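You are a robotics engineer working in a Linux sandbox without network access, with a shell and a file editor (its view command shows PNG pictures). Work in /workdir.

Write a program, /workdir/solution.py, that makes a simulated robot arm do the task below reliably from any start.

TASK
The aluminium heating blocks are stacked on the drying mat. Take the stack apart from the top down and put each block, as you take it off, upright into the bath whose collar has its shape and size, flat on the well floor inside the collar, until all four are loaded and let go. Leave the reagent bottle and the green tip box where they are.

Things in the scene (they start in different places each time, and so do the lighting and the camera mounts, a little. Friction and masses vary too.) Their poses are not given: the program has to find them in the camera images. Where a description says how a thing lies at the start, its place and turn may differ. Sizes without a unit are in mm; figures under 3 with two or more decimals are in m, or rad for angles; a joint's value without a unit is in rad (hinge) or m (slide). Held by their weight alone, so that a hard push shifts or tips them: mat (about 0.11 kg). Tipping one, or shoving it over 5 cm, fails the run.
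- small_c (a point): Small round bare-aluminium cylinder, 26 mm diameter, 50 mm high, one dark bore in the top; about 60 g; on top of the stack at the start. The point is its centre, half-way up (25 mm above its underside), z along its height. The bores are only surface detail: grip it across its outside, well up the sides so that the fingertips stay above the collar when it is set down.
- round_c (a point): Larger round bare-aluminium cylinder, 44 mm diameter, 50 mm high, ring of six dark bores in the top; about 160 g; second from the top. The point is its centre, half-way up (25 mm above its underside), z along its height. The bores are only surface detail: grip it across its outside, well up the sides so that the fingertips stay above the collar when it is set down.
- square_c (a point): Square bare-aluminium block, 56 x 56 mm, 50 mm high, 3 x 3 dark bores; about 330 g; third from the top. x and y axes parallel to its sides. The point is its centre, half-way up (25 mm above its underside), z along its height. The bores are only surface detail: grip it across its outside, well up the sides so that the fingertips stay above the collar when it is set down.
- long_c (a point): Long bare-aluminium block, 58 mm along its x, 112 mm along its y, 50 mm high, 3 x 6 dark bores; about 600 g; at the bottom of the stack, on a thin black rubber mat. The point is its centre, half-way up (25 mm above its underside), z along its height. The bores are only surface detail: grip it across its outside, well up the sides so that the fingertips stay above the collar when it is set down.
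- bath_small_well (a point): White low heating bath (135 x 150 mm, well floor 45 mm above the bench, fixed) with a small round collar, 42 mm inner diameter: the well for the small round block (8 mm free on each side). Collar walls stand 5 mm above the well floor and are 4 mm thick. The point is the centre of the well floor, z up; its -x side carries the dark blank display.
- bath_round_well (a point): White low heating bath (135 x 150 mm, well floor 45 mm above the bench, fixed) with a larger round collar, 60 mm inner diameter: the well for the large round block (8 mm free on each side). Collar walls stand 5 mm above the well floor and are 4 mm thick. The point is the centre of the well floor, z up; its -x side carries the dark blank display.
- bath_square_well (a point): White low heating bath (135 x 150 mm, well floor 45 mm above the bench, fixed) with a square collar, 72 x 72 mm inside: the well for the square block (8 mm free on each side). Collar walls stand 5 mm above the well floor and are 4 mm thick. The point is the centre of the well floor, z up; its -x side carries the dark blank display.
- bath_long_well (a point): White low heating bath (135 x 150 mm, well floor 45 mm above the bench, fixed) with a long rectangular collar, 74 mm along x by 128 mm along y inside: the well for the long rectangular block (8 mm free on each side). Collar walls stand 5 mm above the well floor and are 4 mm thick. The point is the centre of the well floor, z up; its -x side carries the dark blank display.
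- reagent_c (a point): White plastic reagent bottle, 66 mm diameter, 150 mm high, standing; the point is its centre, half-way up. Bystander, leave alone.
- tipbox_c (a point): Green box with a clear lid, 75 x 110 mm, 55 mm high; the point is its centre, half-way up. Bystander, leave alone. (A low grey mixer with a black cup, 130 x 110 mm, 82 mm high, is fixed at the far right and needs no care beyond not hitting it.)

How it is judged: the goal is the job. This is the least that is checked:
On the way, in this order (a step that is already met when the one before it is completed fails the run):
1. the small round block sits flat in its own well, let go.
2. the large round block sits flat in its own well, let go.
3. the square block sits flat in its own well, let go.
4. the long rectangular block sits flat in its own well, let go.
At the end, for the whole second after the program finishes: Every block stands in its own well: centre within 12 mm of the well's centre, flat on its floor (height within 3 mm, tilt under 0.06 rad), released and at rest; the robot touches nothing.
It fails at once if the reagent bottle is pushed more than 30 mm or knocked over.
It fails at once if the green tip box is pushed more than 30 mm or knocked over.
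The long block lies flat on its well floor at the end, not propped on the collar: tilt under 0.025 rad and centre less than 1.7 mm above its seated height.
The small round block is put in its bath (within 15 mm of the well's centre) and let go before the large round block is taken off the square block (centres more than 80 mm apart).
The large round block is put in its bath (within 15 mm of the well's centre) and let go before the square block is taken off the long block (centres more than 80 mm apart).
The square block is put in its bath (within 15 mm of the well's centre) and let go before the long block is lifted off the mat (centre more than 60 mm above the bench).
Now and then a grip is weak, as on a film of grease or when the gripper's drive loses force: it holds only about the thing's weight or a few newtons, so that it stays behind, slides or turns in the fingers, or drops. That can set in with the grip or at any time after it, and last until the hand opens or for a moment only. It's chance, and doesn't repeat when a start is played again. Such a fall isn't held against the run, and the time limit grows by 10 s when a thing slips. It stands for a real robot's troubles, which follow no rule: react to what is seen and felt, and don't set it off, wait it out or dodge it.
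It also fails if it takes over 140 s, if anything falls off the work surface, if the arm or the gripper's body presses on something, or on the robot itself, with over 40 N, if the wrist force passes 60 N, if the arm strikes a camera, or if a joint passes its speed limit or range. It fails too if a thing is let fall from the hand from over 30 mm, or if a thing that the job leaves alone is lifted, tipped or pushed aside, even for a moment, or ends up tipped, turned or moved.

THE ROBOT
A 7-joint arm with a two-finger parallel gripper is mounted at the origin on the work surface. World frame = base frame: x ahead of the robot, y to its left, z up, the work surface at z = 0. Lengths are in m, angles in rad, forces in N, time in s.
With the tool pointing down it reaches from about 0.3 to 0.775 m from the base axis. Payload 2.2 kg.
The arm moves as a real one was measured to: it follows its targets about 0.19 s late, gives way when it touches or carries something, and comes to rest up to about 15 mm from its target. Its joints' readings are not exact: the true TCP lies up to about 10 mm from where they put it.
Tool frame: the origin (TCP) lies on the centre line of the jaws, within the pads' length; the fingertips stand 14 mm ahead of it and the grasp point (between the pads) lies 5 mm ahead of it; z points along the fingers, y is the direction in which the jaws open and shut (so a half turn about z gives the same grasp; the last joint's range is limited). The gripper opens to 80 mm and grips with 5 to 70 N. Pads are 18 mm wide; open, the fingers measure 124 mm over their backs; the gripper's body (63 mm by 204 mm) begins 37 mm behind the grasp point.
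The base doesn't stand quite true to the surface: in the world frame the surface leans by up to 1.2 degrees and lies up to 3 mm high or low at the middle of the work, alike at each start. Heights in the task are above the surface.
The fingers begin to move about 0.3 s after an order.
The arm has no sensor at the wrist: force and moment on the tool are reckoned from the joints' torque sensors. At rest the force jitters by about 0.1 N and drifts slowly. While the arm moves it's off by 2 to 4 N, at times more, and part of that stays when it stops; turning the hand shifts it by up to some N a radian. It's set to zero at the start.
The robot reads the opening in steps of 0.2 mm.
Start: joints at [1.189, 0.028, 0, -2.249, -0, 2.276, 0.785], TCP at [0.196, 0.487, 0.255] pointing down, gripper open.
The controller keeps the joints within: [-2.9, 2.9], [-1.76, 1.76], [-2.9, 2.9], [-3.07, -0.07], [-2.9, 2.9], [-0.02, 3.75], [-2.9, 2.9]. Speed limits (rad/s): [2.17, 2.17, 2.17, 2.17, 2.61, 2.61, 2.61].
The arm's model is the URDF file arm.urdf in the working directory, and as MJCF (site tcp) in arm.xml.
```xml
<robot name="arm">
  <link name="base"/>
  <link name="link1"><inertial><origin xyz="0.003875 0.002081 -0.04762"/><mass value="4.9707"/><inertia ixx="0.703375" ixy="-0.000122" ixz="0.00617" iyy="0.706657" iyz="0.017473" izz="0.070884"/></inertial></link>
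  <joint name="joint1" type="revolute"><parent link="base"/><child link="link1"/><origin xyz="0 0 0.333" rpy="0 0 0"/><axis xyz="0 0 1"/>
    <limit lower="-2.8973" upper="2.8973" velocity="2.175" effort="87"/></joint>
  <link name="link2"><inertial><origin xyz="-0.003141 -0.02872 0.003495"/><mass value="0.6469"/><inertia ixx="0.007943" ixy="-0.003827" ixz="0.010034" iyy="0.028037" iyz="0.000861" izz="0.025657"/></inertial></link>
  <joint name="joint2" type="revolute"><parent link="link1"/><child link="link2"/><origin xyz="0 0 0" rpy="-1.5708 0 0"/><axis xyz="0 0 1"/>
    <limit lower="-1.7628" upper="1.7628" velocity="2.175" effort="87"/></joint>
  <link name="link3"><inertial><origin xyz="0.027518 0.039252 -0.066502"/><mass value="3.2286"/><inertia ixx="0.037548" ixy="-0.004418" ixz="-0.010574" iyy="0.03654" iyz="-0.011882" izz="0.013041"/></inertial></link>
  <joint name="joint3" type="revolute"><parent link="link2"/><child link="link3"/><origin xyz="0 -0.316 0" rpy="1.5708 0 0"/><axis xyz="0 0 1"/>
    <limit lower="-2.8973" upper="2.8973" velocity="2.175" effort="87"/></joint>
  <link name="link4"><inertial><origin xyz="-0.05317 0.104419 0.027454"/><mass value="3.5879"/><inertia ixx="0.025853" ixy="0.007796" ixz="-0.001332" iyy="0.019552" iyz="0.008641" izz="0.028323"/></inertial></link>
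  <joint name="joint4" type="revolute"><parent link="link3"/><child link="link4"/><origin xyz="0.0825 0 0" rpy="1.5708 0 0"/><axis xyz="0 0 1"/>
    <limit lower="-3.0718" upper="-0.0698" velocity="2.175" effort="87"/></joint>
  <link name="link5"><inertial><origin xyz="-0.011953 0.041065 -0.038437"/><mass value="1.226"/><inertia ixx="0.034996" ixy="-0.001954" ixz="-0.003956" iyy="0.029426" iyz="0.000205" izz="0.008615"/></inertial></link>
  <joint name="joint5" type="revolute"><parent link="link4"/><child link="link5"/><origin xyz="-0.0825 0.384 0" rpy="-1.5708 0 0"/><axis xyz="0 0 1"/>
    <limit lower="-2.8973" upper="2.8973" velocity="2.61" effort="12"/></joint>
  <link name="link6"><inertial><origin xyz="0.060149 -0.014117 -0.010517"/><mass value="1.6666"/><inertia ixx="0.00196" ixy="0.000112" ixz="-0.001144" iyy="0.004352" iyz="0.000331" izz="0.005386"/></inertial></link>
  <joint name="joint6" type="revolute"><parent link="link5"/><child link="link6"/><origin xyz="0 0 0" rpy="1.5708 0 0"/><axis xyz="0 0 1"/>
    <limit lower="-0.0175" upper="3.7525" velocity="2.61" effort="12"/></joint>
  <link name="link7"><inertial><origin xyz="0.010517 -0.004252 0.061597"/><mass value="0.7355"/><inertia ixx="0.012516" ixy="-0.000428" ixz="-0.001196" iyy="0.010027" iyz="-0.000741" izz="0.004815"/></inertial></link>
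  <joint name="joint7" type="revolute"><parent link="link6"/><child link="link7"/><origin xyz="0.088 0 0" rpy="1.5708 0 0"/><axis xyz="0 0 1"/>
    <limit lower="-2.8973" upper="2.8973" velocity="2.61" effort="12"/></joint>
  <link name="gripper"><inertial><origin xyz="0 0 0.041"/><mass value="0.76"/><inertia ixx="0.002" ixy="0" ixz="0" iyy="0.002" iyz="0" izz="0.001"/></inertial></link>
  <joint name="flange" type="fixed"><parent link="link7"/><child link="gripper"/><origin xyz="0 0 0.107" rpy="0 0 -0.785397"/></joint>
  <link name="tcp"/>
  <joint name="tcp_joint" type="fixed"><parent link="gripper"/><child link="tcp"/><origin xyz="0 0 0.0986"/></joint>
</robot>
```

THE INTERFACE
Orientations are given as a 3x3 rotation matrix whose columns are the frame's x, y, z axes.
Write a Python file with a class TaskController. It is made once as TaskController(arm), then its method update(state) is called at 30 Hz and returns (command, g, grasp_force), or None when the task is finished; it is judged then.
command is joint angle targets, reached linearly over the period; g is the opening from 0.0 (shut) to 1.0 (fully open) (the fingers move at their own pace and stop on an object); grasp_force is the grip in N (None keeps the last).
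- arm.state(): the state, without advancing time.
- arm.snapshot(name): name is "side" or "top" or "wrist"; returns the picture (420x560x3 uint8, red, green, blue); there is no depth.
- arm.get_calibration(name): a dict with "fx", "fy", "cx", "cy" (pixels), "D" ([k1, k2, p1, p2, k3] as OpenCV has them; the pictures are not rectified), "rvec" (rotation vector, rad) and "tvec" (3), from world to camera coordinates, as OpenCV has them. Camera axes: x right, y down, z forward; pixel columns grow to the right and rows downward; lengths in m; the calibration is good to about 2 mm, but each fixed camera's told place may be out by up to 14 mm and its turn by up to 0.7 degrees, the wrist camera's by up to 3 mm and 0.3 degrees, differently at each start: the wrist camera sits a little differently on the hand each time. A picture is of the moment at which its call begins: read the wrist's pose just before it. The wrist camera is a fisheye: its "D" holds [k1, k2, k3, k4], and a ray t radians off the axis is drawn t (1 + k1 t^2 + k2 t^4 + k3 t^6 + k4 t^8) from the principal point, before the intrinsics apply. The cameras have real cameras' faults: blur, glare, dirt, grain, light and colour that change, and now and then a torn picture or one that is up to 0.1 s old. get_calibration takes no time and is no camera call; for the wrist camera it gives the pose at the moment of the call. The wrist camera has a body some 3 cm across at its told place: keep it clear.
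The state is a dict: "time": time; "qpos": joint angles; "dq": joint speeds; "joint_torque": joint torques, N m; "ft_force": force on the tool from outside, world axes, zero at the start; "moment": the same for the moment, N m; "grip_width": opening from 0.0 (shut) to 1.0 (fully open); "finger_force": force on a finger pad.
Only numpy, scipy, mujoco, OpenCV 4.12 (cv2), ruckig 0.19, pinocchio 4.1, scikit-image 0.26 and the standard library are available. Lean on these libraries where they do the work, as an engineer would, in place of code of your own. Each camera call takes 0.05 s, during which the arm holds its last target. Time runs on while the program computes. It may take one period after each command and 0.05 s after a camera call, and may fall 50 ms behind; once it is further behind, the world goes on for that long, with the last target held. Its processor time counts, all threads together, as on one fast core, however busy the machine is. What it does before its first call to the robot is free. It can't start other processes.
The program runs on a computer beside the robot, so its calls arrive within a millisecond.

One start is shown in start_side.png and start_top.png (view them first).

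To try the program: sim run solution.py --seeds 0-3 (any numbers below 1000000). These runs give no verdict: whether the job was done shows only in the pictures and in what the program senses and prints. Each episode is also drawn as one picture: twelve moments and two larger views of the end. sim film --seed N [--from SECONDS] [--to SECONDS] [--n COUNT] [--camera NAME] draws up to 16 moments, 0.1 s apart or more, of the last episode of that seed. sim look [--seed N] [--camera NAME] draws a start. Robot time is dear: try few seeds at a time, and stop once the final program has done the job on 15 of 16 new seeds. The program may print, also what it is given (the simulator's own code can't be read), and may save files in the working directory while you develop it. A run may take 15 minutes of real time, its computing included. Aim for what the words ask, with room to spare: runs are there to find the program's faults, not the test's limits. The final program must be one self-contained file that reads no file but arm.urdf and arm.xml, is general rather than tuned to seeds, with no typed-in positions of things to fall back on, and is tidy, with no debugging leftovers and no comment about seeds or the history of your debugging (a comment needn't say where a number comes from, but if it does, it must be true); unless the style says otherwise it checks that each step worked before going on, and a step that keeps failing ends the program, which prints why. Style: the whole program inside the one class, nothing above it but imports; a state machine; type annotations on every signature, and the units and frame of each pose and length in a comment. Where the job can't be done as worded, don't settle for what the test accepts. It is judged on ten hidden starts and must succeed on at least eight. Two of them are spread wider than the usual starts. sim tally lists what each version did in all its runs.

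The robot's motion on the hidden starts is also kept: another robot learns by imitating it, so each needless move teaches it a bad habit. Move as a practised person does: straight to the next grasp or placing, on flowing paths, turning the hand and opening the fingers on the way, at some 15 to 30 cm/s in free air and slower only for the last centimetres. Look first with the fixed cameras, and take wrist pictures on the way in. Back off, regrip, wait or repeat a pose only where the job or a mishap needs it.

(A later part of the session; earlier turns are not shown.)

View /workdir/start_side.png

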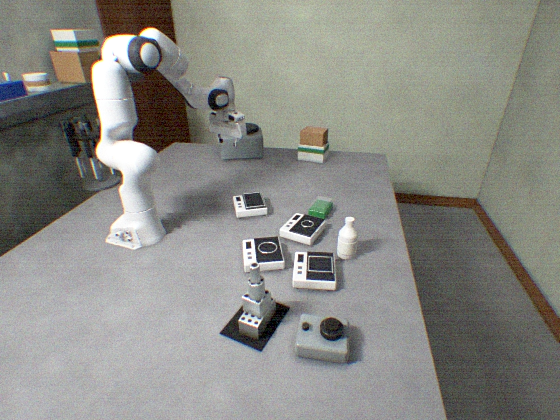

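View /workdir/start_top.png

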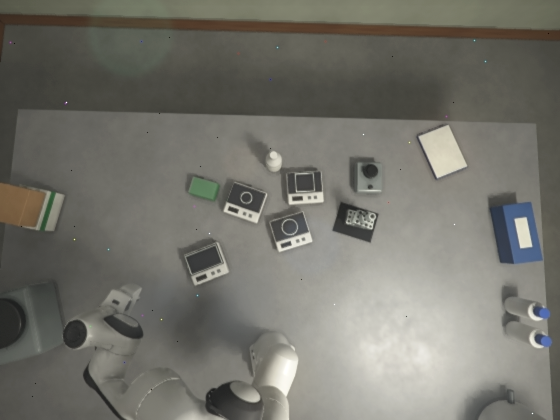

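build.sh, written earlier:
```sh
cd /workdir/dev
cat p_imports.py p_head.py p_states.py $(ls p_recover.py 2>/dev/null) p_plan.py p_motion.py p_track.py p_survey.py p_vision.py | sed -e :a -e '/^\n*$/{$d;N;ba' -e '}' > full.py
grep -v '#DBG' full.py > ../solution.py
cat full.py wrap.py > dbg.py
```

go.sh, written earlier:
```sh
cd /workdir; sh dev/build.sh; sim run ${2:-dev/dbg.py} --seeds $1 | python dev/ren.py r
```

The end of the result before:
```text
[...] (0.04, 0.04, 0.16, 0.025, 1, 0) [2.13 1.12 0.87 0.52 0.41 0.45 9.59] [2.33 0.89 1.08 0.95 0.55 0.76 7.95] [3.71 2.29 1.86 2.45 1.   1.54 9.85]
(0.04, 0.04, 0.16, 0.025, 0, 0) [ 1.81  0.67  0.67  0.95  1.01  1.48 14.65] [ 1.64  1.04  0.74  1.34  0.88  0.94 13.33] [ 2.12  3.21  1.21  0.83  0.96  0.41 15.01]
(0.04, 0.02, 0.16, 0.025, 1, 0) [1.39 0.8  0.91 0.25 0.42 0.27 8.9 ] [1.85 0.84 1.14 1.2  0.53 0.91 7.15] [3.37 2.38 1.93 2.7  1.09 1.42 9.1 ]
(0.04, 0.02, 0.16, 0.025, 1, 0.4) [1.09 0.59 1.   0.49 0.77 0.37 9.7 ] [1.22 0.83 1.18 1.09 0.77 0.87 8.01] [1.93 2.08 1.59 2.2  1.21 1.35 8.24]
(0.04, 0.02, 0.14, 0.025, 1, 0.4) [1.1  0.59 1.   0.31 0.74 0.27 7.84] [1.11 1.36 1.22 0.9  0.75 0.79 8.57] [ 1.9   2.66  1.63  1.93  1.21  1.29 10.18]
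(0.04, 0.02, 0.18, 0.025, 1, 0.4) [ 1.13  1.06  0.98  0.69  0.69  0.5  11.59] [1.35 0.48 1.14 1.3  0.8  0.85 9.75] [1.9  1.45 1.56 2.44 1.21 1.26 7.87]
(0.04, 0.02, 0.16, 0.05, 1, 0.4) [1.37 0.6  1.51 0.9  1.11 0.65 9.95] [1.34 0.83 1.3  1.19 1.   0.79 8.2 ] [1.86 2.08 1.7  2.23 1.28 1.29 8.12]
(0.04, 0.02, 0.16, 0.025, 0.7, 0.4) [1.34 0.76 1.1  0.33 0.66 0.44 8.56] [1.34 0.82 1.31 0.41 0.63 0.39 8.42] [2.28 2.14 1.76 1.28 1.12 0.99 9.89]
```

```bash
cd /workdir; PYTHONPATH=dev python - <<'E'
from ed import *
sub('p_motion','G[0]','0.04','G[1]','0.03','G[2]','0.17','G[3]','0.025','G[4]','0.7','G[5]','0.3',
 '(np.pi, station[4], station[3])','(np.pi + station[5], station[4], station[3])',
 '''        """The station nearest to a pose of the hand."""
        return np.r_[hand[:3, 3], np.arctan2(hand[0, 1], -hand[1, 1]), np.arctan2(-hand[2, 0], -hand[2, 2])]''',
 '''        """The station for a pose of the hand."""
        return np.r_[hand[:3, 3], np.arctan2(hand[1, 0], hand[0, 0]),
                     np.arctan2(-hand[2, 0], np.hypot(*hand[:2, 0])), np.arctan2(-hand[2, 1], -hand[2, 2])]''',
 'self.lead = station.copy()','self.lead = self.aim = station.copy()')
sub('p_head','''    A station is a world pose of the hand with level jaws: x, y, z (m), heading of the hand's x axis (rad)
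    and tilt about the jaws' axis (rad, 0 pointing down).''','''    A station is a world pose of the hand as six numbers: x, y, z (m), the heading of the hand's x axis, and
    the tilts about its y and x axes (rad, both 0 when it points down).''',
 'np.array([1.0, 0.6])  # rad/s, heading and tilt','np.array([1.0, 0.6, 0.6])  # rad/s, heading and tilts','[0.0, 0, 1, 0, 0]','[0.0, 0, 1, 0, 0, 0]',
 '''    HAND_STIFFNESS''','''    JOINT_DAMPING = np.array([4.0, 6, 5, 5, 3, 2, 1])  # N m s/rad
    HAND_DAMPING = np.array([37.0, 37, 37, 2, 2, 2])  # N s/m and N m s/rad, world axes
    HAND_STIFFNESS''',
 '''        self.trim =''','''        self.speed = np.zeros(7)  # rad/s, wanted
        self.trim =''',
 '''        self.pictured_at''','''        self.planned_load = np.eye(4)  # the pose of the block in the hand frame that the route allows for
        self.grasp = np.zeros(6)  # station at which the block was gripped
        self.first_view: SimpleNamespace | None = None  # the untouched bench from above
        self.lost_at = np.zeros(3)  # m, world: where the block was last known to be
        self.lookouts: list[SimpleNamespace] = []  # places from which to look for it
        self.pictured_at''')
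# ---- vision
meth('p_vision','_visible','''
    def _visible(self, view: SimpleNamespace, points: np.ndarray, name: str) -> np.ndarray:
        """Which world points (m) on a thing are in the picture and, from the wrist, not behind hand or blocks."""
        pixels = self._project(view, points)
        seen = np.all((pixels > 5) & (pixels < np.array(view.grey.shape[::-1]) - 6), axis=-1)
        if view.hand is None:
            return seen
        seen &= np.linalg.norm(pixels - view.matrix[:2, 2], axis=-1) < self.FISHEYE_RADIUS
        finger = self.opening / 2 + 0.012
        boxes = [(view.hand, (0, 0, -0.075), (0.020, 0.105, 0.032)),  # world pose, centre and half sizes (m) in it
                 (view.hand, (0, finger, -0.02), (0.010, 0.013, 0.030)),
                 (view.hand, (0, -finger, -0.02), (0.010, 0.013, 0.030))]
        for block in set(self.BLOCKS) & set(self.poses) - {name}:
            pose = view.hand @ self.held if block == self.block and self.held is not None else self.poses[block]
            boxes.append((pose, (0, 0, -self.HEIGHT / 2), np.r_[self.HALF[block], self.HEIGHT / 2] + 0.002))
        for frame, centre, half in boxes:
            eye = self._apply(np.linalg.inv(frame), view.eye) - centre
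            rays = (points - view.eye) @ frame[:3, :3] + 1e-12
            middle, reach = np.moveaxis(-eye / rays, -1, 0), np.moveaxis(np.abs(half / rays), -1, 0)
            seen &= reduce(np.maximum, middle - reach) > reduce(np.minimum, middle + reach, 1.0)
        return seen
''')
sub('p_imports','from itertools','from functools import reduce\nfrom itertools')
meth('p_vision','_search','''
    def _search(self, view: SimpleNamespace, name: str, guess: np.ndarray, reach: ArrayLike, turns: ArrayLike,
                cell: float, count: int = 1) -> list[tuple[float, np.ndarray]]:
        """Best (score, world pose) matches of a thing, slid up to reach (m) and turned (rad) in the guess's xy plane.

        The picture is rectified onto that plane with cells of the given size (m).
        """
        model = self.models[name]
        size = int(np.linalg.norm(model[:, :2], axis=1).max() / cell) + 4
        plane = self._grid((0, 0, 0), np.ceil(np.broadcast_to(reach, 2) / cell) + size, cell)
        grid = self._apply(guess, plane)
        seen = self._visible(view, grid[::3, ::3], name).astype(np.float32)
        field = self._directions(self._sample(view.grey, self._project(view, grid)))
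        field *= cv2.resize(seen, field.shape[1::-1])[..., None]
        eye = self._apply(np.linalg.inv(guess), view.eye)
        scores = []
        for turn in turns:
            turned = self._pose((0, 0, 0), turn)
            points, tangents = self._apply(turned, model[:, :3]), self._apply(turned, model[:, 3:6])
            rays = points - eye
            cells = np.rint((points - rays * points[:, 2:] / rays[:, 2:]) / cell).astype(int).clip(-size, size) + size
            template = np.zeros((2 * size + 1, 2 * size + 1, 2), np.float32)
            np.add.at(template, (cells[:, 1], cells[:, 0]), tangents[:, 1::-1] * (1, -1) / len(model))
            scores.append(cv2.matchTemplate(field, template, cv2.TM_CCORR))
        scores = np.array(scores)
        best = scores.max(0)
        found = []
        for _ in range(count):
            _, score, _, (column, row) = cv2.minMaxLoc(best)
            turn = turns[scores[:, row, column].argmax()]
            found.append((score, guess @ self._pose(plane[row + size, column + size], turn)))
            cv2.circle(best, (column, row), size - 4, -1.0, -1)
        return found
''')
sub('p_vision','''model: np.ndarray, guess: np.ndarray, spread: ArrayLike,
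             past_load: bool = True) ->''','name: str, guess: np.ndarray, spread: ArrayLike) ->',
'''        model = model[self._visible(view, self._apply(guess, model[:, :3]), past_load)]''','''        model = self.models[name]
        model = model[self._visible(view, self._apply(guess, model[:, :3]), name)]''',
'''Refine a world pose on the picture's edges, or None if too little of the model is in sight.''','''Refine a thing's world pose on the picture's edges; None if too little of it is in sight.''',
'''The result has the pose, its position's covariance (m^2, world) and the share of edge points found.''','''The result has the pose, its position's covariance (m^2, world), the part of the model that is in sight,
        and the share of that part whose edges were found.''',
'''share=float(np.mean(clear & (np.abs(miss) < 1))), count=len(model), swell=change[6])''','''in_sight=len(model) / len(self.models[name]), share=np.mean(clear & (np.abs(miss) < 1)))''')
sub('p_survey','''        found = self._search(view, self.models[model], (*self.BENCH_CENTRE, z), self.BENCH_HALF, yaws, 0.005, count)''',
'''        found = self._search(view, name, self._pose((*self.BENCH_CENTRE, z)), self.BENCH_HALF, yaws, 0.005, count)''','model: str, z','name: str, z',
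'self._fit(view, self.models["bath"],','self._fit(view, "bath",','self._fit(view, self.models["mat"],','self._fit(view, "mat",')
s=open('dev/p_survey.py').read();a=s.index('        self._kinematics(self.now');b=s.index('    def _bath_picture')
s=s[:a]+'''        points = np.array([pose[:3, 3] for _, pose in found])
        free = self._off_arm(view, points)
        for other in self.layout.values():
            free &= np.linalg.norm(points[:, :2] - other[:2, 3], axis=1) > gap
        return [match for match, is_free in zip(found, free) if is_free and match[0] > 0.4]

    def _off_arm(self, view: SimpleNamespace, points: np.ndarray) -> np.ndarray:
        """Which world points (m) a fixed camera sees well clear of the arm."""
        self._kinematics(self.now["qpos"])
        joints = np.vstack([self.data.xpos, self.hand[:3, 3]]) - view.eye
        arm = np.linspace(joints[:-1], joints[1:], 5).reshape(-1, 3)
        rays = (points - view.eye) / np.linalg.norm(points - view.eye, axis=-1, keepdims=True)
        return ((arm ** 2).sum(1) - (rays @ arm.T) ** 2).min(-1) > 0.11 ** 2

'''+s[b:]
s+='''    def _find_change(self, view: SimpleNamespace) -> np.ndarray:
        """World point (m) where something of a block's size has turned up on the bench since the start."""
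        cell = 0.005
        grid = self._grid((*self.BENCH_CENTRE, self.WELL_FLOOR), np.ceil(np.divide(self.BENCH_HALF, cell)), cell)
        pixels = self._project(view, grid)
        ratio = np.log((self._sample(view.grey, pixels) + 20) / (self._sample(self.first_view.grey, pixels) + 20))
        ratio = np.uint8(np.clip(128 + 150 * (ratio - np.median(ratio)), 0, 255))
        change = np.float32(cv2.absdiff(ratio, cv2.medianBlur(ratio, 31))).clip(4, 50) - 4  # shadows are broader
        blocks = np.zeros(view.grey.shape, np.uint8)
        for level, block in enumerate(reversed(self.BLOCKS), 1):
            places = [self.layout["mat"] @ self._pose((0, 0, level * self.HEIGHT))]
            if block not in self.todo:
                places.append(self.layout["bath_" + block] @ self._pose((0, 0, self.HEIGHT)))
            for place in places:
                outline = np.vstack([self._outline(block, 0.016, z, 0)[:, :3] for z in (0, -self.HEIGHT)])
                cv2.fillConvexPoly(blocks, cv2.convexHull(np.int32(self._project(view, self._apply(place, outline)))), 1)
        change *= (self._sample(blocks, pixels) == 0) & self._off_arm(view, grid)
        distance = np.linalg.norm(grid[..., :2] - self.lost_at[:2], axis=-1)
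        likely = cv2.GaussianBlur(change, (0, 0), 0.8 * np.mean(self.HALF[self.block]) / cell) / (1 + distance / 0.25)
        return grid.reshape(-1, 3)[likely.argmax()]

'''
open('dev/p_survey.py','w').write(s)
# ---- tracking
meth('p_track','_glance','''
    def _glance(self) -> SimpleNamespace | None:
        """A wrist picture if one is due; they come more often near the goal."""
        if self.now["time"] - self.pictured_at < (0.17 if self.unchecked or self._off_goal() < 0.14 else 0.36):
            return None
        self.pictured_at = self.now["time"]
        calibration = self.arm.get_calibration("wrist")
        return self._view(self.arm.snapshot("wrist"), calibration, self.hand)
''')
meth('p_track','_in_range','''
    def _in_range(self, view: SimpleNamespace, name: str) -> bool:
        """Whether the thing is near enough, and seen squarely and fully enough, to be measured."""
        pose, is_block = self.poses[name], name in self.BLOCKS
        ray = view.eye - pose[:3, 3]
        distance = np.linalg.norm(ray)
        if distance > (0.3 if is_block else 0.48) or ray @ pose[:3, 2] < (0.45 if is_block else 0.55) * distance:
            return False
        in_sight = self._visible(view, self._apply(pose, self.models[name][:, :3]), name).mean()
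        return in_sight > (0.85 if is_block else 0.18)
''')
meth('p_track','_sight','''
    def _turns(self, block: str) -> np.ndarray:
        """All turns (rad) of the block about its own z that look different."""
        period = self.SYMMETRY.get(block, 0.0)
        return np.linspace(0, period, max(1, round(period / 0.13)), endpoint=False)

    def _sight(self, view: SimpleNamespace, name: str) -> None:
        """Measure a resting thing's pose, if the wrist picture shows it well."""
        if not self._in_range(view, name):
            return
        is_block, known = name in self.BLOCKS, name in self.doubt
        velocity = self.jacobian[:3] @ self.now["dq"]  # m/s, world
        reach = (0.011 if known else 0.035) + 0.05 * np.linalg.norm(velocity)
        turns = self._turns(name) if is_block and not known else [0.0]
        (_, pose), = self._search(view, name, self.poses[name], reach, turns, 0.001 if name == "small" else 0.0015)
        tilt = 0.08 if self.failures.get(name) else 0.012  # rad; after a mishap a block may lean
        fit = self._fit(view, name, pose, (0.01, 0.01, 0.006, tilt, tilt, 0.1))
        if fit: self.note("sight", name, fit.pose[:3, 3] * 1e3, self._yaw(fit.pose), fit.pose[:3, 2], "share", fit.share, fit.in_sight, "v", np.linalg.norm(velocity), draw=(name, fit.pose))  #DBG
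        share, in_sight = (0.85, 0.85) if is_block else (0.62, 0.18)
        if fit and fit.share > share and fit.in_sight > in_sight:
            fit.covariance += np.outer(velocity, velocity) * 0.025 ** 2  # the picture may be a little old
            fit.seen_from = view.hand[:3, 3]
            self.sightings.setdefault(name, []).append(fit)
            self._fuse(name)
            self._update_poses()
''')
sub('p_track','''        if chosen.sum() > 1:''','''        latest = seen[np.flatnonzero(chosen)[-1]].pose
        if self.failures.get(name) and latest[2, 2] < np.cos(0.06):
            self.poses[name][:3, :3] = latest[:3, :3]
        if chosen.sum() > 1:''')
meth('p_track','_sight_load','''
    def _sight_close(self, view: SimpleNamespace, block: str, guess: np.ndarray) -> np.ndarray | None:
        """World pose of a block at the fingers, partly hidden by the hand, if it is within a few mm of the guess."""
        (_, pose), = self._search(view, block, guess, 0.005, [0.0], 0.001)
        tilt = 0.003 if block == "small" else 0.04  # rad; a single bore says little about it
        fit = self._fit(view, block, pose, (0.004, 0.004, 0.003, tilt, tilt, 0.03))
        if fit: h = np.linalg.inv(view.hand) @ fit.pose; self.note("load", h[:3, 3] * 1e3, h[:2, 2], self._yaw(h), "share", fit.share, fit.in_sight, draw=(block, fit.pose))  #DBG
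        return fit.pose if fit and fit.share > 0.68 else None

    def _sight_load(self, view: SimpleNamespace) -> None:
        """Measure how the block sits in the hand, even if it has slid or swung between the pads."""
        pose = self._sight_close(view, self.block, view.hand @ self.held)
        if pose is None:
            slides = self._grid((0, 0.008, 0), (4, 8), 0.002).reshape(-1, 3) @ view.hand[:3, [0, 2, 1]].T  # m, world
            options = []
            for swing in [0.0] if self.block == "small" else np.linspace(-0.6, 0.6, 13):
                turn = np.eye(4)
                turn[:3, :3] = Rotation.from_euler("y", swing).as_matrix()
                guess = view.hand @ turn @ self.held
                scores = self._match(view, self.models[self.block][::3], guess, slides)
                guess[:3, 3] += slides[scores.argmax()]
                options.append((scores.max(), guess))
            pose = self._sight_close(view, self.block, max(options, key=lambda option: option[0])[1])
        if pose is not None:
            self.held = np.linalg.inv(view.hand) @ pose

    def _discover(self, view: SimpleNamespace, guesses: list[np.ndarray], reach: float) -> np.ndarray | None:
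        """World pose of the lost block if its bores show within reach (m) of one of the guessed world poses."""
        matches = []
        for guess in guesses:
            ray = view.eye - guess[:3, 3]
            if ray @ guess[:3, 2] > 0.4 * np.linalg.norm(ray):
                turns = self._turns(self.block)
                if guess[2, 2] < 0.8 and self.block not in self.CYLINDERS:  # it rests on an edge or a side
                    turns = turns[np.abs(self._wrap(turns, np.pi / 2)) < 0.15]
                matches += self._search(view, self.block, guess, reach, turns, 0.0015)
        best = (0.0, None)
        for _, pose in sorted(matches, key=lambda match: -match[0])[:8]:
            fit = self._fit(view, self.block, pose, (0.01, 0.01, 0.01, 0.15, 0.15, 0.15))
            fit = fit and self._fit(view, self.block, fit.pose, (0.005, 0.005, 0.005, 0.05, 0.05, 0.1))
            if fit and fit.share > 0.87 and fit.in_sight > 0.7:
                score = self._match(view, self.models[self.block], fit.pose)[0] + 0.02 * pose[2, 2]
                self.note("cand", _, score, fit.share, fit.in_sight, fit.pose[:3, 3] * 1e3, fit.pose[:3, 2], draw=(self.block, fit.pose))  #DBG
                best = max(best, (score, fit.pose), key=lambda option: option[0])
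        return best[1] if best[0] > 0.7 else None
''')
# ---- planning
s=open('dev/p_plan.py').read();a=s.index('    def _hand_boxes');b=s.index('    def _retarget')
s=s[:a]+'''    def _hand_boxes(self) -> np.ndarray:
        """Centre and half sizes (m, hand frame) of the open fingers, gripper body, camera and wrist."""
        return np.array([[(0, 0, -0.014), (0.010, self._wide() / 2 + 0.022, 0.023)],
                         [(0, 0, -0.080), (0.0315, 0.102, 0.043)],
                         [(0.076, -0.010, -0.090), (0.017, 0.017, 0.023)],
                         [(0, 0, -0.190), (0.055, 0.055, 0.070)]])

    def _hand_corners(self) -> np.ndarray:
        """The eight corners (m, hand frame) of each of those boxes."""
        boxes = self._hand_boxes()
        return boxes[:, :1] + np.array(list(product((-1, 1), repeat=3))) * boxes[:, 1:]

    @staticmethod
    def _clearance(boxes: np.ndarray, points: np.ndarray) -> float:
        """Least distance (m) between boxes and points of the same frame; negative if a point is inside."""
        beyond = np.abs(points - boxes[:, :1]) - boxes[:, 1:]
        return float(np.min(np.linalg.norm(beyond.clip(0), axis=-1) + beyond.max(-1).clip(max=0), initial=1))

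    def _reachable(self, station: np.ndarray, obstacles: np.ndarray) -> bool:
        """Whether the arm gets to the station within its joints' ranges, the forearm clear of world points (m)."""
        joints = self.wanted[-1][1:]
        for step in np.linspace(self.aim, station, 12):
            joints = self._solve(self._hand_pose(step), joints)
        miss = self._kinematics(joints)[0] - self._hand_pose(station)
        forearm = self.data.body("link5").xpos
        return bool(np.abs(miss).max() < 0.004 and forearm[2] > 0.09
                    and np.linalg.norm(obstacles - forearm, axis=1).min() > 0.085)

    def _stations(self, block: np.ndarray, grip: np.ndarray, near: np.ndarray) -> Iterator[np.ndarray]:
        """Stations that, with a grip, have the block at its world pose; the one most like a given station first."""
        jaws = block[:3, :3].T @ self._hand_pose(near)[:3, 1]
        nearest = np.arctan2(jaws[1], jaws[0]) - np.arctan2(grip[1, 1], grip[1, 0])
        if self.block in self.CYLINDERS:
            turns = nearest + np.arange(24) * np.pi / 12
        else:
            turns = np.arange(0, 2 * np.pi, self.SYMMETRY[self.block])
        centre = np.array([0, 0, -self.HEIGHT / 2])
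        for turn in turns[np.argsort(np.abs(self._wrap(turns - nearest, 2 * np.pi)))]:
            station = self._station(block @ self._pose((0, 0, 0), turn) @ np.linalg.inv(grip))
            station[4:] *= np.abs(station[4:]) > 0.05
            station[:3] += self._apply(block, centre) - self._apply(self._hand_pose(station) @ grip, centre)
            station[3] += self._last_joint(station) - self._wrap(self._last_joint(station), 2 * np.pi)
            yield station

    @staticmethod
    def _last_joint(station: np.ndarray) -> float:
        """Roughly the last joint's angle (rad) at a station."""
        return float(np.arctan2(station[1], station[0]) + np.pi / 4 - station[3])

    def _choose_station(self, block: np.ndarray, grip: np.ndarray, near: np.ndarray) -> tuple[float, np.ndarray]:
        """The cheapest of those stations as (cost, station), the cost being lack of room (m) plus a toll on turning.

        The cost is infinite if none will do.
        """
        obstacles = self._obstacles(False)
        nearby = obstacles[np.linalg.norm(obstacles[:, :2] - block[:2, 3], axis=1) < 0.22]
        bench = self.poses["mat"][2, 3] - self.MAT_TOP  # m, world z
        last_heading = self._yaw(self.layout["mat"]) + np.pi / 2  # rad, which the long block will need
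        best = (np.inf, near)
        for station in self._stations(block, grip, near):
            hand = self._hand_pose(station)
            lean = np.arccos(np.clip(-hand[2, 2], -1, 1))
            cost = 0.004 * abs(station[3] - near[3]) + 0.003 * abs(station[3] - last_heading) + 0.01 * lean ** 3
            if cost >= best[0] or lean > 1.05 or abs(self._last_joint(station)) > 2.7:
                continue
            room = min(self._clearance(self._hand_boxes(), self._apply(np.linalg.inv(hand), nearby)),
                       4 * (self._apply(hand, self._hand_corners())[..., 2].min() - bench))
            cost += max(0.0, 0.014 - room) + 3 * max(0.0, 0.005 - room)
            if cost < best[0] and room > -0.012 and self._reachable(station, obstacles):
                best = (cost, station)
        return best

    def _choose_grip(self) -> tuple[float, np.ndarray, np.ndarray]:
        """The plainest grip with room at both ends of the trip: cost, block in the hand frame, grasp station."""
        def awkwardness(option: tuple[float, float, float]) -> float:
            return 0.3 * (0.020 - option[0]) + 0.15 * abs(option[1]) + 0.005 * abs(option[2])

        depths = (0.020, 0.014)  # m below the bored face
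        shifts = [0.0, 0.011, -0.011, 0.022, -0.022] if self.block == "long" else [0.0]  # m along the block's y
        tilts = [0.0, 0.25, -0.25, 0.45, -0.45] if self.block == "long" else [0.0]  # rad about the jaws' axis
        if self.poses[self.block][2, 2] < np.cos(0.3):  # toppled: to be stood up by tilting the hand
            tilts += [0.4, -0.4, 0.65, -0.65, 0.8, -0.8, 0.95, -0.95]
            shifts += [0.034, -0.034] if self.block == "long" else [0.004, -0.004]
        best = (np.inf, self.grip, self.lead)
        for depth, shift, tilt in sorted(product(depths, shifts, tilts), key=awkwardness):
            cost = awkwardness((depth, shift, tilt))
            grip = np.linalg.inv(self._hand_pose(np.array([0, shift, -depth, np.pi / 2, tilt, 0])))
            if self._clearance(self._hand_boxes()[1:], self._apply(grip, self.shapes[self.block])) < 0.005:
                continue
            at_grasp, station = self._choose_station(self.poses[self.block], grip, self.lead, best[0] - cost)
            cost += at_grasp
            if cost < best[0]:
                cost += self._choose_station(self._seat(self.block), grip, station, best[0] - cost)[0]
                if cost < best[0]: self.note("grip", self.block, depth, shift, tilt, at_grasp * 1e3, cost * 1e3, station)  #DBG
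                best = min(best, (cost, grip, station), key=lambda option: option[0])
        return best

    def _clear_of(self, obstacles: np.ndarray, station: np.ndarray) -> np.ndarray:
        """The station, raised until the hand and its load pass over world points (m) by the margin."""
        parts = list(self._hand_corners())
        if self.held is not None:
            parts.append(self._apply(self.held, self.shapes[self.block]))
        x, y, z = self._apply(np.linalg.inv(self._pose((*station[:2], 0), station[3])), obstacles).T
        tilted = self._hand_pose(np.r_[0, 0, 0, 0, station[4:]])
        raised = station.copy()
        for part in parts:
            corners = self._apply(tilted, part)
            low, high = corners.min(0) - self.MARGIN, corners.max(0) + self.MARGIN
            under = (x > low[0]) & (x < high[0]) & (y > low[1]) & (y < high[1])
            raised[2] = max(raised[2], z[under].max(initial=0) - low[2])
        return raised

    def _plan_route(self, end: np.ndarray, rise: float = 0.0) -> None:
        """Route that rises at least so far (m), then takes the lowest clear arch to a station."""
        obstacles = self._obstacles(self.held is None)
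        stations = np.linspace(self.lead + rise * self.UP, end, 25)
        radii = np.linalg.norm(stations[:, :2], axis=1)
        inmost = min(self.INMOST, radii[0], radii[-1])
        stations[:, :2] *= np.maximum(1, inmost / radii)[:, None]
        stations = np.array([self._clear_of(obstacles, station) for station in stations])
        steps = np.arange(len(stations))
        hull = ConvexHull(np.vstack([np.c_[steps, stations[:, 2]], (0, -1), (steps[-1], -1)])).vertices
        corners = np.intersect1d(hull, steps)
        stations[:, 2] = np.interp(steps, corners, stations[corners, 2])
        arch = stations[np.union1d(corners, steps[radii < inmost])]
        braking = arch[-1] + (arch[-2] - arch[-1]) * 0.03 / max(0.03, np.linalg.norm((arch[-2] - arch[-1])[:3]))
        self.route = [(arch[0], self.RISE), *((station, self.TRAVEL) for station in (*arch[1:-1], braking)),
                      (arch[-1], self.RISE), (end, self.RISE)]

'''+s[b:]
s=s.replace('''near: np.ndarray) -> tuple[float, np.ndarray]:
        """The cheapest''','''near: np.ndarray,
                        budget: float = np.inf) -> tuple[float, np.ndarray]:
        """The cheapest''').replace("if none will do.","if none will do within the budget.").replace("if cost >= best[0] or lean","if cost >= budget or lean").replace("""            if cost < best[0] and room > -0.012 and self._reachable(station, obstacles):
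                best = (cost, station)""","""            if cost < budget and room > -0.012 and self._reachable(station, obstacles):
                budget, best = cost, (cost, station)""")
open('dev/p_plan.py','w').write(s)
sub('p_imports','Any, Callable','Any, Callable, Iterator')
sub('p_head','    UP = ','    INMOST = 0.32  # m from the base axis, inside which a path does not cut\n    UP = ','0.28, 0.15, 0.09','0.27, 0.15, 0.09')
s=open('dev/p_states.py').read();a=s.index('    def _start_approach');b=s.index('    def _push')
s=s[:a]+'''    def _start_next(self) -> None:
        """Set off for the next block, or away from the last."""
        if self.todo:
            self.block = self.todo[0]
            self._start_approach()
        else:
            self.route = [(self._clear_of(self._obstacles(True), self.lead) + 0.02 * self.UP, self.RISE)]
            self._enter(self._withdraw)

    def _start_approach(self) -> None:
        cost, self.grip, self.goal = self._choose_grip()
        if np.isinf(cost):
            self._stop(f"no grip takes the {self.block} block from where it lies to its well")
            return
        back = np.r_[-self._hand_pose(self.goal)[:3, 2], 0, 0, 0]
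        inside = 0.009 - np.linalg.inv(self.grip)[2, 3]  # m of finger past the bored face
        self._plan_route(self.goal + (inside + 0.05) * back)
        self.route.append((self.goal + (inside + 0.014) * back, self.SINK))
        self._enter(self._approach)

    def _approach(self) -> None:
        """Travel until the fingertips are just short of the block, sighting it on the way."""
        if self.now["time"] - self.entered_at > 0.6:
            self.jaws = self._wide()
        curious = self.unchecked or self._off_goal() < 0.2 or any("bath_" + b not in self.doubt for b in self.todo)
        view = self._glance() if curious or self.block == self.BLOCKS[0] else None
        if view:
            if not self._check_seated(view):
                return
            if self.block == self.BLOCKS[0]:
                self._sight(view, "mat")
            self._sight(view, self.block)
            self._sight_baths(view)
            self._retarget(next(self._stations(self.poses[self.block], self.grip, self.goal)))
        if not self.route and not self.unchecked and self.doubt.get(self.block, 1) < 0.0035 and self._lined_up():
            self.route = [(self.goal, self.SINK)]
            self.free_force = float(np.median(self.forces))
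            self._enter(self._descend)
        elif self._waited() > 2.5:
            self._retry("it is not to be seen where it was expected")

    def _descend(self) -> None:
        """Bring the open fingers down round the block."""
        height = self.hand[2, 3] - self.goal[2]
        view = self._glance() if height > 0.02 else None
        if view:
            self._sight(view, self.block)
            self._retarget(next(self._stations(self.poses[self.block], self.grip, self.goal)))
        if self._push() > 9 and height > 0.006:
            self._halt(self._station(self.hand) * (1, 1, 1, 0, 0, 0) + self.aim * (0, 0, 0, 1, 1, 1))
            self._retry("the fingers met something on the way down")
        elif (height < 0.012 and self._off_goal() < 0.0035) or self._waited() > 1.2:
            self.jaws = 0.0
            self._enter(self._close)

    def _close(self) -> None:
        """Wait until the fingers press on something as wide as the block, then set off with it."""
        if abs(self.opening - self._width()) < 0.003 and self._firm():
            self.grasp = self.goal
            self.held = np.linalg.inv(self.hand) @ self.poses[self.block]
            self.load = self.WEIGHT[self.block]
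            self._start_carry(0.04)
        elif self.opening < self._width() - 0.005 or self._waited() > 1.5:
            self._retry("the fingers did not get a firm hold")

    def _start_carry(self, rise: float) -> None:
        """Plan the way to the well for the block as it now sits in the hand, rising (m) first."""
        seat = self._seat(self.block)
        cost, station = self._choose_station(seat, self.held, self.goal)
        self.goal = station if np.isfinite(cost) else next(self._stations(seat, self.held, self.goal))
        self.planned_load = self.held
        self._plan_route(self.goal + self.HOVER * self.UP, rise)
        self._enter(self._carry)

    def _carry(self) -> None:
        """Take the block to above its well, watching both."""
        if not self._watch_load(self._glance()):
            return
        if not self._firm() and np.linalg.norm(self.aim[:3] - self.grasp[:3]) < 0.025:
            self._halt(self.aim)
            self.route = [(self.grasp, self.RISE)]
            self._enter(self._set_back)
        elif np.abs(self._apply(self.held - self.planned_load, self.shapes[self.block])).max() > 0.009:
            self._start_carry(max(0.0, self.grasp[2] + 0.04 - self.lead[2]) if self._at_grasp() else 0.0)
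        elif not self.route and (self.doubt.get("bath_" + self.block, 1) < 0.0035 or self._waited() > 2):
            self.route = [(self.goal + 0.014 * self.UP, self.SINK), (self.goal - 0.02 * self.UP, self.TOUCH)]
            self.free_force = float(np.median(self.forces))
            self._enter(self._lower)

    def _lower(self) -> None:
        """Let the block down until the well floor is felt to carry it."""
        height = self.hand[2, 3] - self.goal[2]
        if not self._watch_load(self._glance() if height > 0.012 else None):
            return
        self.yielding = height < 0.007
        if height > 0.012:
            self.free_force = float(np.median(self.forces))
        if self._push() > (2.5 if self.yielding else 9) or height < -0.008 or self._waited() > 0.6:
            self._halt(np.r_[self.aim[:2], self.hand[2, 3] - 0.001, self.aim[3:]])
            self.load = 0.0
            self.jaws = self._wide()
            self._enter(self._release)

    def _release(self) -> None:
        """Open the fingers and go on."""
        if self.opening > self._width() + 0.008:
            self.poses[self.block] = self.hand @ self.held
            self.held, self.yielding, self.unchecked = None, False, self.todo.pop(0)
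            self.pictured_at = self.now["time"]  # the block gets a moment to settle before it is checked
            self._start_next()
        elif self._waited() > 3:
            self._stop("the fingers do not open")

    def _withdraw(self) -> None:
        """Rise clear of the last block."""
        view = self._glance() if self.unchecked else None
        if view:
            self._check_seated(view)
        elif not self.unchecked and self._waited() > self.SMOOTHING:
            print("All four blocks are in their baths.")
            self._enter(None)

    # ------------------------------------------------------------------ states after a mishap

    def _set_back(self) -> None:
        """Return a block that has hardly left its place, to grip it anew."""
        if self._waited() > self.SMOOTHING:
            self.held = None
            self._retry("the grip went slack")

    def _retry(self, reason: str) -> None:
        """Let go, and list where to look for the block."""
        self.failures[self.block] += 1
        if self.failures[self.block] >= self.ATTEMPTS:
            self._stop(f"the {self.block} block failed {self.ATTEMPTS} times, lastly because {reason}")
            return
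        print(f"At {self.now['time']:.1f} s the {self.block} block needs another try: {reason}.")
        former = self.poses.get(self.block, self._pose(self.lost_at))
        self.lost_at = (former if self.held is None else self.hand)[:3, 3].copy()
        levels = (0.0, self.WELL_FLOOR, self.HEIGHT * (len(self.todo) - 1))  # m, world z of what it may stand on
        guesses = [self._pose((*self.lost_at[:2], level + self.HEIGHT)) for level in levels]
        self.lookouts = [self._lookout(self.lost_at[:2], max(0.2, self.lost_at[2] + 0.07), 0.04, guesses, 0.11)]
        if np.linalg.norm(self.lost_at[:2] - former[:2, 3]) < 0.03:
            self.lookouts.insert(0, self._lookout(former[:2, 3], former[2, 3] + 0.06, 0.0, [former], 0.035))
        self.held, self.load, self.yielding, self.jaws = None, 0.0, False, self._wide()
        self._forget(self.block)
        self._halt(self.aim)
        self._enter(self._let_go)

    def _lookout(self, place: np.ndarray, z: float, setback: float, guesses: list[np.ndarray],
                 reach: float) -> SimpleNamespace:
        """A station at world height z, a setback short of a world x and y (all m), with what to search from there."""
        heading = self.aim[3]
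        station = np.r_[place - setback * np.array([np.cos(heading), np.sin(heading)]), z, heading, 0, 0]
        radius = np.linalg.norm(station[:2])
        station[:2] *= np.clip(radius, 0.3, 0.74) / radius
        station[3] += self._last_joint(station) - np.clip(self._last_joint(station), -2.5, 2.5)
        return SimpleNamespace(station=station, guesses=guesses, reach=reach)

    def _let_go(self) -> None:
        """Wait for the fingers to be off the block."""
        if self._waited() > 0.4 and (self.now["finger_force"] < 1 or self._waited() > 1.5):
            self._next_lookout()

    def _next_lookout(self) -> None:
        """Head for the next lookout or, after the last, out of the top camera's way."""
        if self.lookouts:
            station, state = self.lookouts[0].station, self._seek
        else:
            bearing = np.arctan2(self.lost_at[1], self.lost_at[0])
            bearing += 0.9 if bearing > 0 else -0.9
            place = 0.36 * np.array([np.cos(bearing), np.sin(bearing)])
            station, state = self._lookout(place, 0.25, 0.0, [], 0.0).station, self._stand_back
        self.goal = self._clear_of(self._obstacles(True), station)
        self._plan_route(self.goal, float(np.clip(self.goal[2] - self.lead[2], 0, 0.04)))
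        self._enter(state)

    def _seek(self) -> None:
        """Look for the block's bores from a lookout."""
        view = self._glance() if self._waited() > 0.6 else None
        if not view:
            return
        pose = self._discover(view, self.lookouts[0].guesses, self.lookouts[0].reach)
        self._sense(self.arm.state())
        if pose is not None:
            self.note("found", self.block, pose[:3, 3] * 1e3, pose[:3, 2])  #DBG
            self.poses[self.block] = pose
            self._sight(view, "bath_" + self.block)
            if self._seated(self.block):
                self.todo.pop(0)
                self._start_next()
            else:
                self._start_approach()
        elif self._waited() > 0.9:
            self.poses.pop(self.block, None)
            self.lookouts.pop(0)
            self._next_lookout()

    def _stand_back(self) -> None:
        """Find the lost block with the top camera, and list lookouts above and all round it."""
        if self._waited() < 0.6:
            return
        self.failures[self.block] += 1
        if self.failures[self.block] >= self.ATTEMPTS:
            self._stop(f"the bored face of the {self.block} block is nowhere to be seen")
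            return
        view = self._top_view()
        spot = self._find_change(view)
        self.note("found", "change", spot)  #DBG
        ray = (spot - view.eye) / (spot - view.eye)[2]
        leans = (np.pi / 2,) if self.block == "small" else np.radians([25, 50, 70, 90])
        attitudes = [(0.0, 0.0), *((lean, bearing) for lean in leans
                                   for bearing in np.linspace(0, 2 * np.pi, round(18 * np.sin(lean)), endpoint=False))]
        guesses = []
        for attitude, height in product(attitudes, (-0.022, 0.022)):  # height in m against the well floors
            centre = self._pose(spot + height * ray)
            centre[:3, :3] = Rotation.from_euler("yz", attitude).as_matrix()
            guesses.append(centre @ self._pose((0, 0, self.HEIGHT / 2)))
        sides = 0.16 * np.array([(0, 0), (0, 1), (-1, 0), (0, -1), (1, 0)])  # m, world
        self.lookouts = [self._lookout(spot[:2] + side, 0.15, 0.076, guesses, 0.035) for side in sides]
        self._next_lookout()

    # ------------------------------------------------------------------ checks

    def _watch_load(self, view: SimpleNamespace | None) -> bool:
        """Steer the held block at its well; False, with a retry begun, if it has left the fingers."""
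        if self.opening < self._width() - 0.005:
            self._retry("it slipped out of the fingers")
            return False
        if view:
            self._sight_load(view)
            self._sight(view, "bath_" + self.block)
            self._retarget(next(self._stations(self._seat(self.block), self.held, self.goal)))
        return True

    def _check_seated(self, view: SimpleNamespace) -> bool:
        """Look at the block just let go; False, with a retry begun, if it is not seen in its well in time."""
        block = self.unchecked
        if block is None:
            return True
        self._sight(view, "bath_" + block)
        pose = self._sight_close(view, block, self.poses[block])
        if pose is not None:
            self.poses[block] = pose
            if self._seated(block):
                self.unchecked = None
                return True
        if self.now["time"] - self.entered_at < 0.9:
            return True
        self.todo.insert(0, block)
        self.block, self.unchecked = block, None
        self._retry("it is not seen to sit in its well")
        return False

    def _seated(self, block: str) -> bool:
        """Whether the block stands upright on its well floor, wholly inside the collar."""
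        offset = np.linalg.inv(self._seat(block)) @ self.poses[block]  # pose in the frame of a centred block
        foot = self._apply(offset, self._outline(block, 0, -self.HEIGHT, 0)[:, :3])[:, :2]
        extent = np.linalg.norm(foot, axis=1, keepdims=True) if block in self.CYLINDERS else np.abs(foot)
        self.note("seated", block, offset[:3, 3] * 1e3, offset[:2, 2], (extent - self.HALF[block]).max() * 1e3)  #DBG
        return bool("bath_" + block in self.doubt and (extent - self.HALF[block]).max() < self.WELL_PLAY - 0.001
                    and abs(offset[2, 3]) < 0.006 and offset[2, 2] > np.cos(0.08))

    def _lined_up(self) -> bool:
        """Whether the fingers are open and the hand is near enough to its line of approach to go on down."""
        hand = self._hand_pose(self.goal)
        aside = np.linalg.norm(np.cross(self.aim[:3] - hand[:3, 3], hand[:3, 2]))
        return bool(self.opening > self._wide() - 0.006 and aside < 0.012 and np.abs(self.aim - self.goal)[3:].max() < 0.2)

    def _firm(self) -> bool:
        """Whether the fingers press as hard as ordered."""
        return self.now["finger_force"] > 0.9 * self.GRIP_FORCE[self.block]

    def _at_grasp(self) -> bool:
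        """Whether the route has yet to leave the place of the grasp."""
        return bool(np.linalg.norm(self.lead[:2] - self.grasp[:2]) < 0.01)

'''+s[b:]
s=s.replace('''    def _seat(self) -> np.ndarray:''','''    def _wide(self) -> float:
        """Opening (m) with which the fingers go round the block."""
        return min(self.FULL_OPENING, self._width() + 0.03)

    def _seat(self, block: str) -> np.ndarray:''').replace('''self.poses["bath_" + self.block] @ self._pose((0, 0, self.HEIGHT))''','''self.poses["bath_" + block] @ self._pose((0, 0, self.HEIGHT))''')
s=s.replace('''        pictures = [self.arm.snapshot("top") for _ in range(3)]
        view = self._view(np.sort(pictures, axis=0)[1], self.arm.get_calibration("top"), None)
''','''        view = self.first_view = self._top_view()
''')
open('dev/p_states.py','w').write(s)
sub('p_survey','''    def _search_bench''','''    def _top_view(self) -> SimpleNamespace:
        """The median of three pictures from above, which is rid of grain and tears."""
        pictures = [self.arm.snapshot("top") for _ in range(3)]
        return self._view(np.sort(pictures, axis=0)[1], self.arm.get_calibration("top"), None)

    def _search_bench''')
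sub('p_head','ATTEMPTS = 5','ATTEMPTS = 6')
sub('t_survey','g,st=c._choose_grip()','_,g,st=c._choose_grip()','c._seat(),g,st[3])[-1];c.poses[b]=c._seat()','c._seat(b),g,st)[-1];c.poses[b]=c._seat(b)','N[-1][6]>0','N[-1][2:5]!=(.02,0,0) or _>.02 or t>.05')
E
sh dev/build.sh; OMP_NUM_THREADS=1 python dev/t_survey.py 0 24 | cut -c1-9,130- ; OMP_NUM_THREADS=1 python dev/t_survey.py 0 24 | grep '^  ';  sh dev/go.sh 5-6; python dev/off.py p r6
```

View /workdir/pics/p.png

```text
0 0.44 8 68 68>68 72>99 72>65 
1 0.45 8 68 68>68 76>84 
       sq
       lo
2 0.44 8 8>113 83>68 83>70 
3 0.47 8  68>68 62>74 62>92 
       lo
4 0.45 8  68>68 111>74 111>69 
       lo
5 0.44 8  53>53 81>67 81>79 
6 0.46 8 8>68 102>81 102>83 
7 0.46 8 68 68>68 117>104 117>77 
       lo
8 0.46 8  98>98 90>83 90>102 
9 0.46 8  68>68 108>108 108>102 
10 0.44 88 68>68 110>104 110>75 
       lo
11 0.43 88 68>68 74>73 74>68 
12 0.45 88 68>68 67>70 67>75 
13 0.43 8>68 76>66 76>78 
14 0.44 88 68>68 100>100 100>105 
15 0.42 83 53>53 122>82 122>69 
       lo
16 0.42 88 68>68 62>105 62>82 
17 0.42 868>68 57>94 57>82 
       lo
18 0.45 868>68 101>92 101>67 
       lo
19 0.44 813 113>113 102>91 102>69 
       lo
20 0.44 8>68 68>68 79>111 79>90 
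21 0.44 868>68 91>71 91>70 
22 0.43 8>68 68>68 95>104 95>95 
23 0.44 88 68>68 94>76 94>70 
       square [0.014 0.    0.    2.065 4.878] 0.019 76>109 
       long [ 0.02  -0.022 -0.25   2.563 11.424] 0.073 
       long [0.02  0.022 0.25  1.024 9.522] 0.185 
       long [0.02  0.    0.    2.597 7.726] 0.118 
       long [0.02  0.    0.    0.914 5.786] 0.107 
       long [0.02  0.    0.    0.415 4.676] 0.070 
       long [0.02  0.    0.    2.794 9.327] 0.131 
       long [0.02  0.    0.    2.62  5.743] 0.052 
       long [0.02  0.    0.    0.652 4.852] 0.071 
       long [0.02  0.    0.    0.765 4.773] 0.076 
seed 5: ran (36.37 s, 0.4 s of it while the program computed)
  peaks (forces smoothed over 0.04 s; joint_speed as a share of its limit): {'wrist_N': 8.29, 'joint_speed': 0.43}
  printed:
    At 11.7 s the round block needs another try: the grip went slack.
    All four blocks are in their baths.
    8.1 seated small [-0.479 -0.988 -0.492] [-0.003  0.001] 1.05
    13.2 found round [616.081 248.736 155.172] [-0.022  0.001  1.   ]
    13.2 seated round [219.817 -20.752  60.658] [-0.022 -0.004] 221.724
    18.1 seated round [-0.467 -1.298  1.201] [-0.015 -0.03 ] 0.351
    25.9 seated square [-0.497  0.533  1.045] [-0.01   0.011] 0.027
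    34.2 seated long [-1.068 -0.766  0.841] [-0.022 -0.017] 0.122
seed 6: ran (33.31 s, 0.41 s of it while the program computed)
  peaks (forces smoothed over 0.04 s; joint_speed as a share of its limit): {'wrist_N': 7.75, 'joint_speed': 0.4}
  printed:
    All four blocks are in their baths.
    6.9 seated small [0.65  0.639 1.33 ] [-0.005 -0.005] 1.262
    14.4 seated round [-0.358  0.746 -0.045] [-0.014  0.005] 0.58
    23.0 seated square [-0.847  1.904  0.426] [-0.006  0.004] 1.712
    31.2 seated long [-1.181 -0.642  0.729] [-0.017 -0.011] 0.458
seed 5 drawn, picture: /workdir/pics/film_36_5.png
seed 6 drawn, picture: /workdir/pics/film_36_6.png
2 run
```

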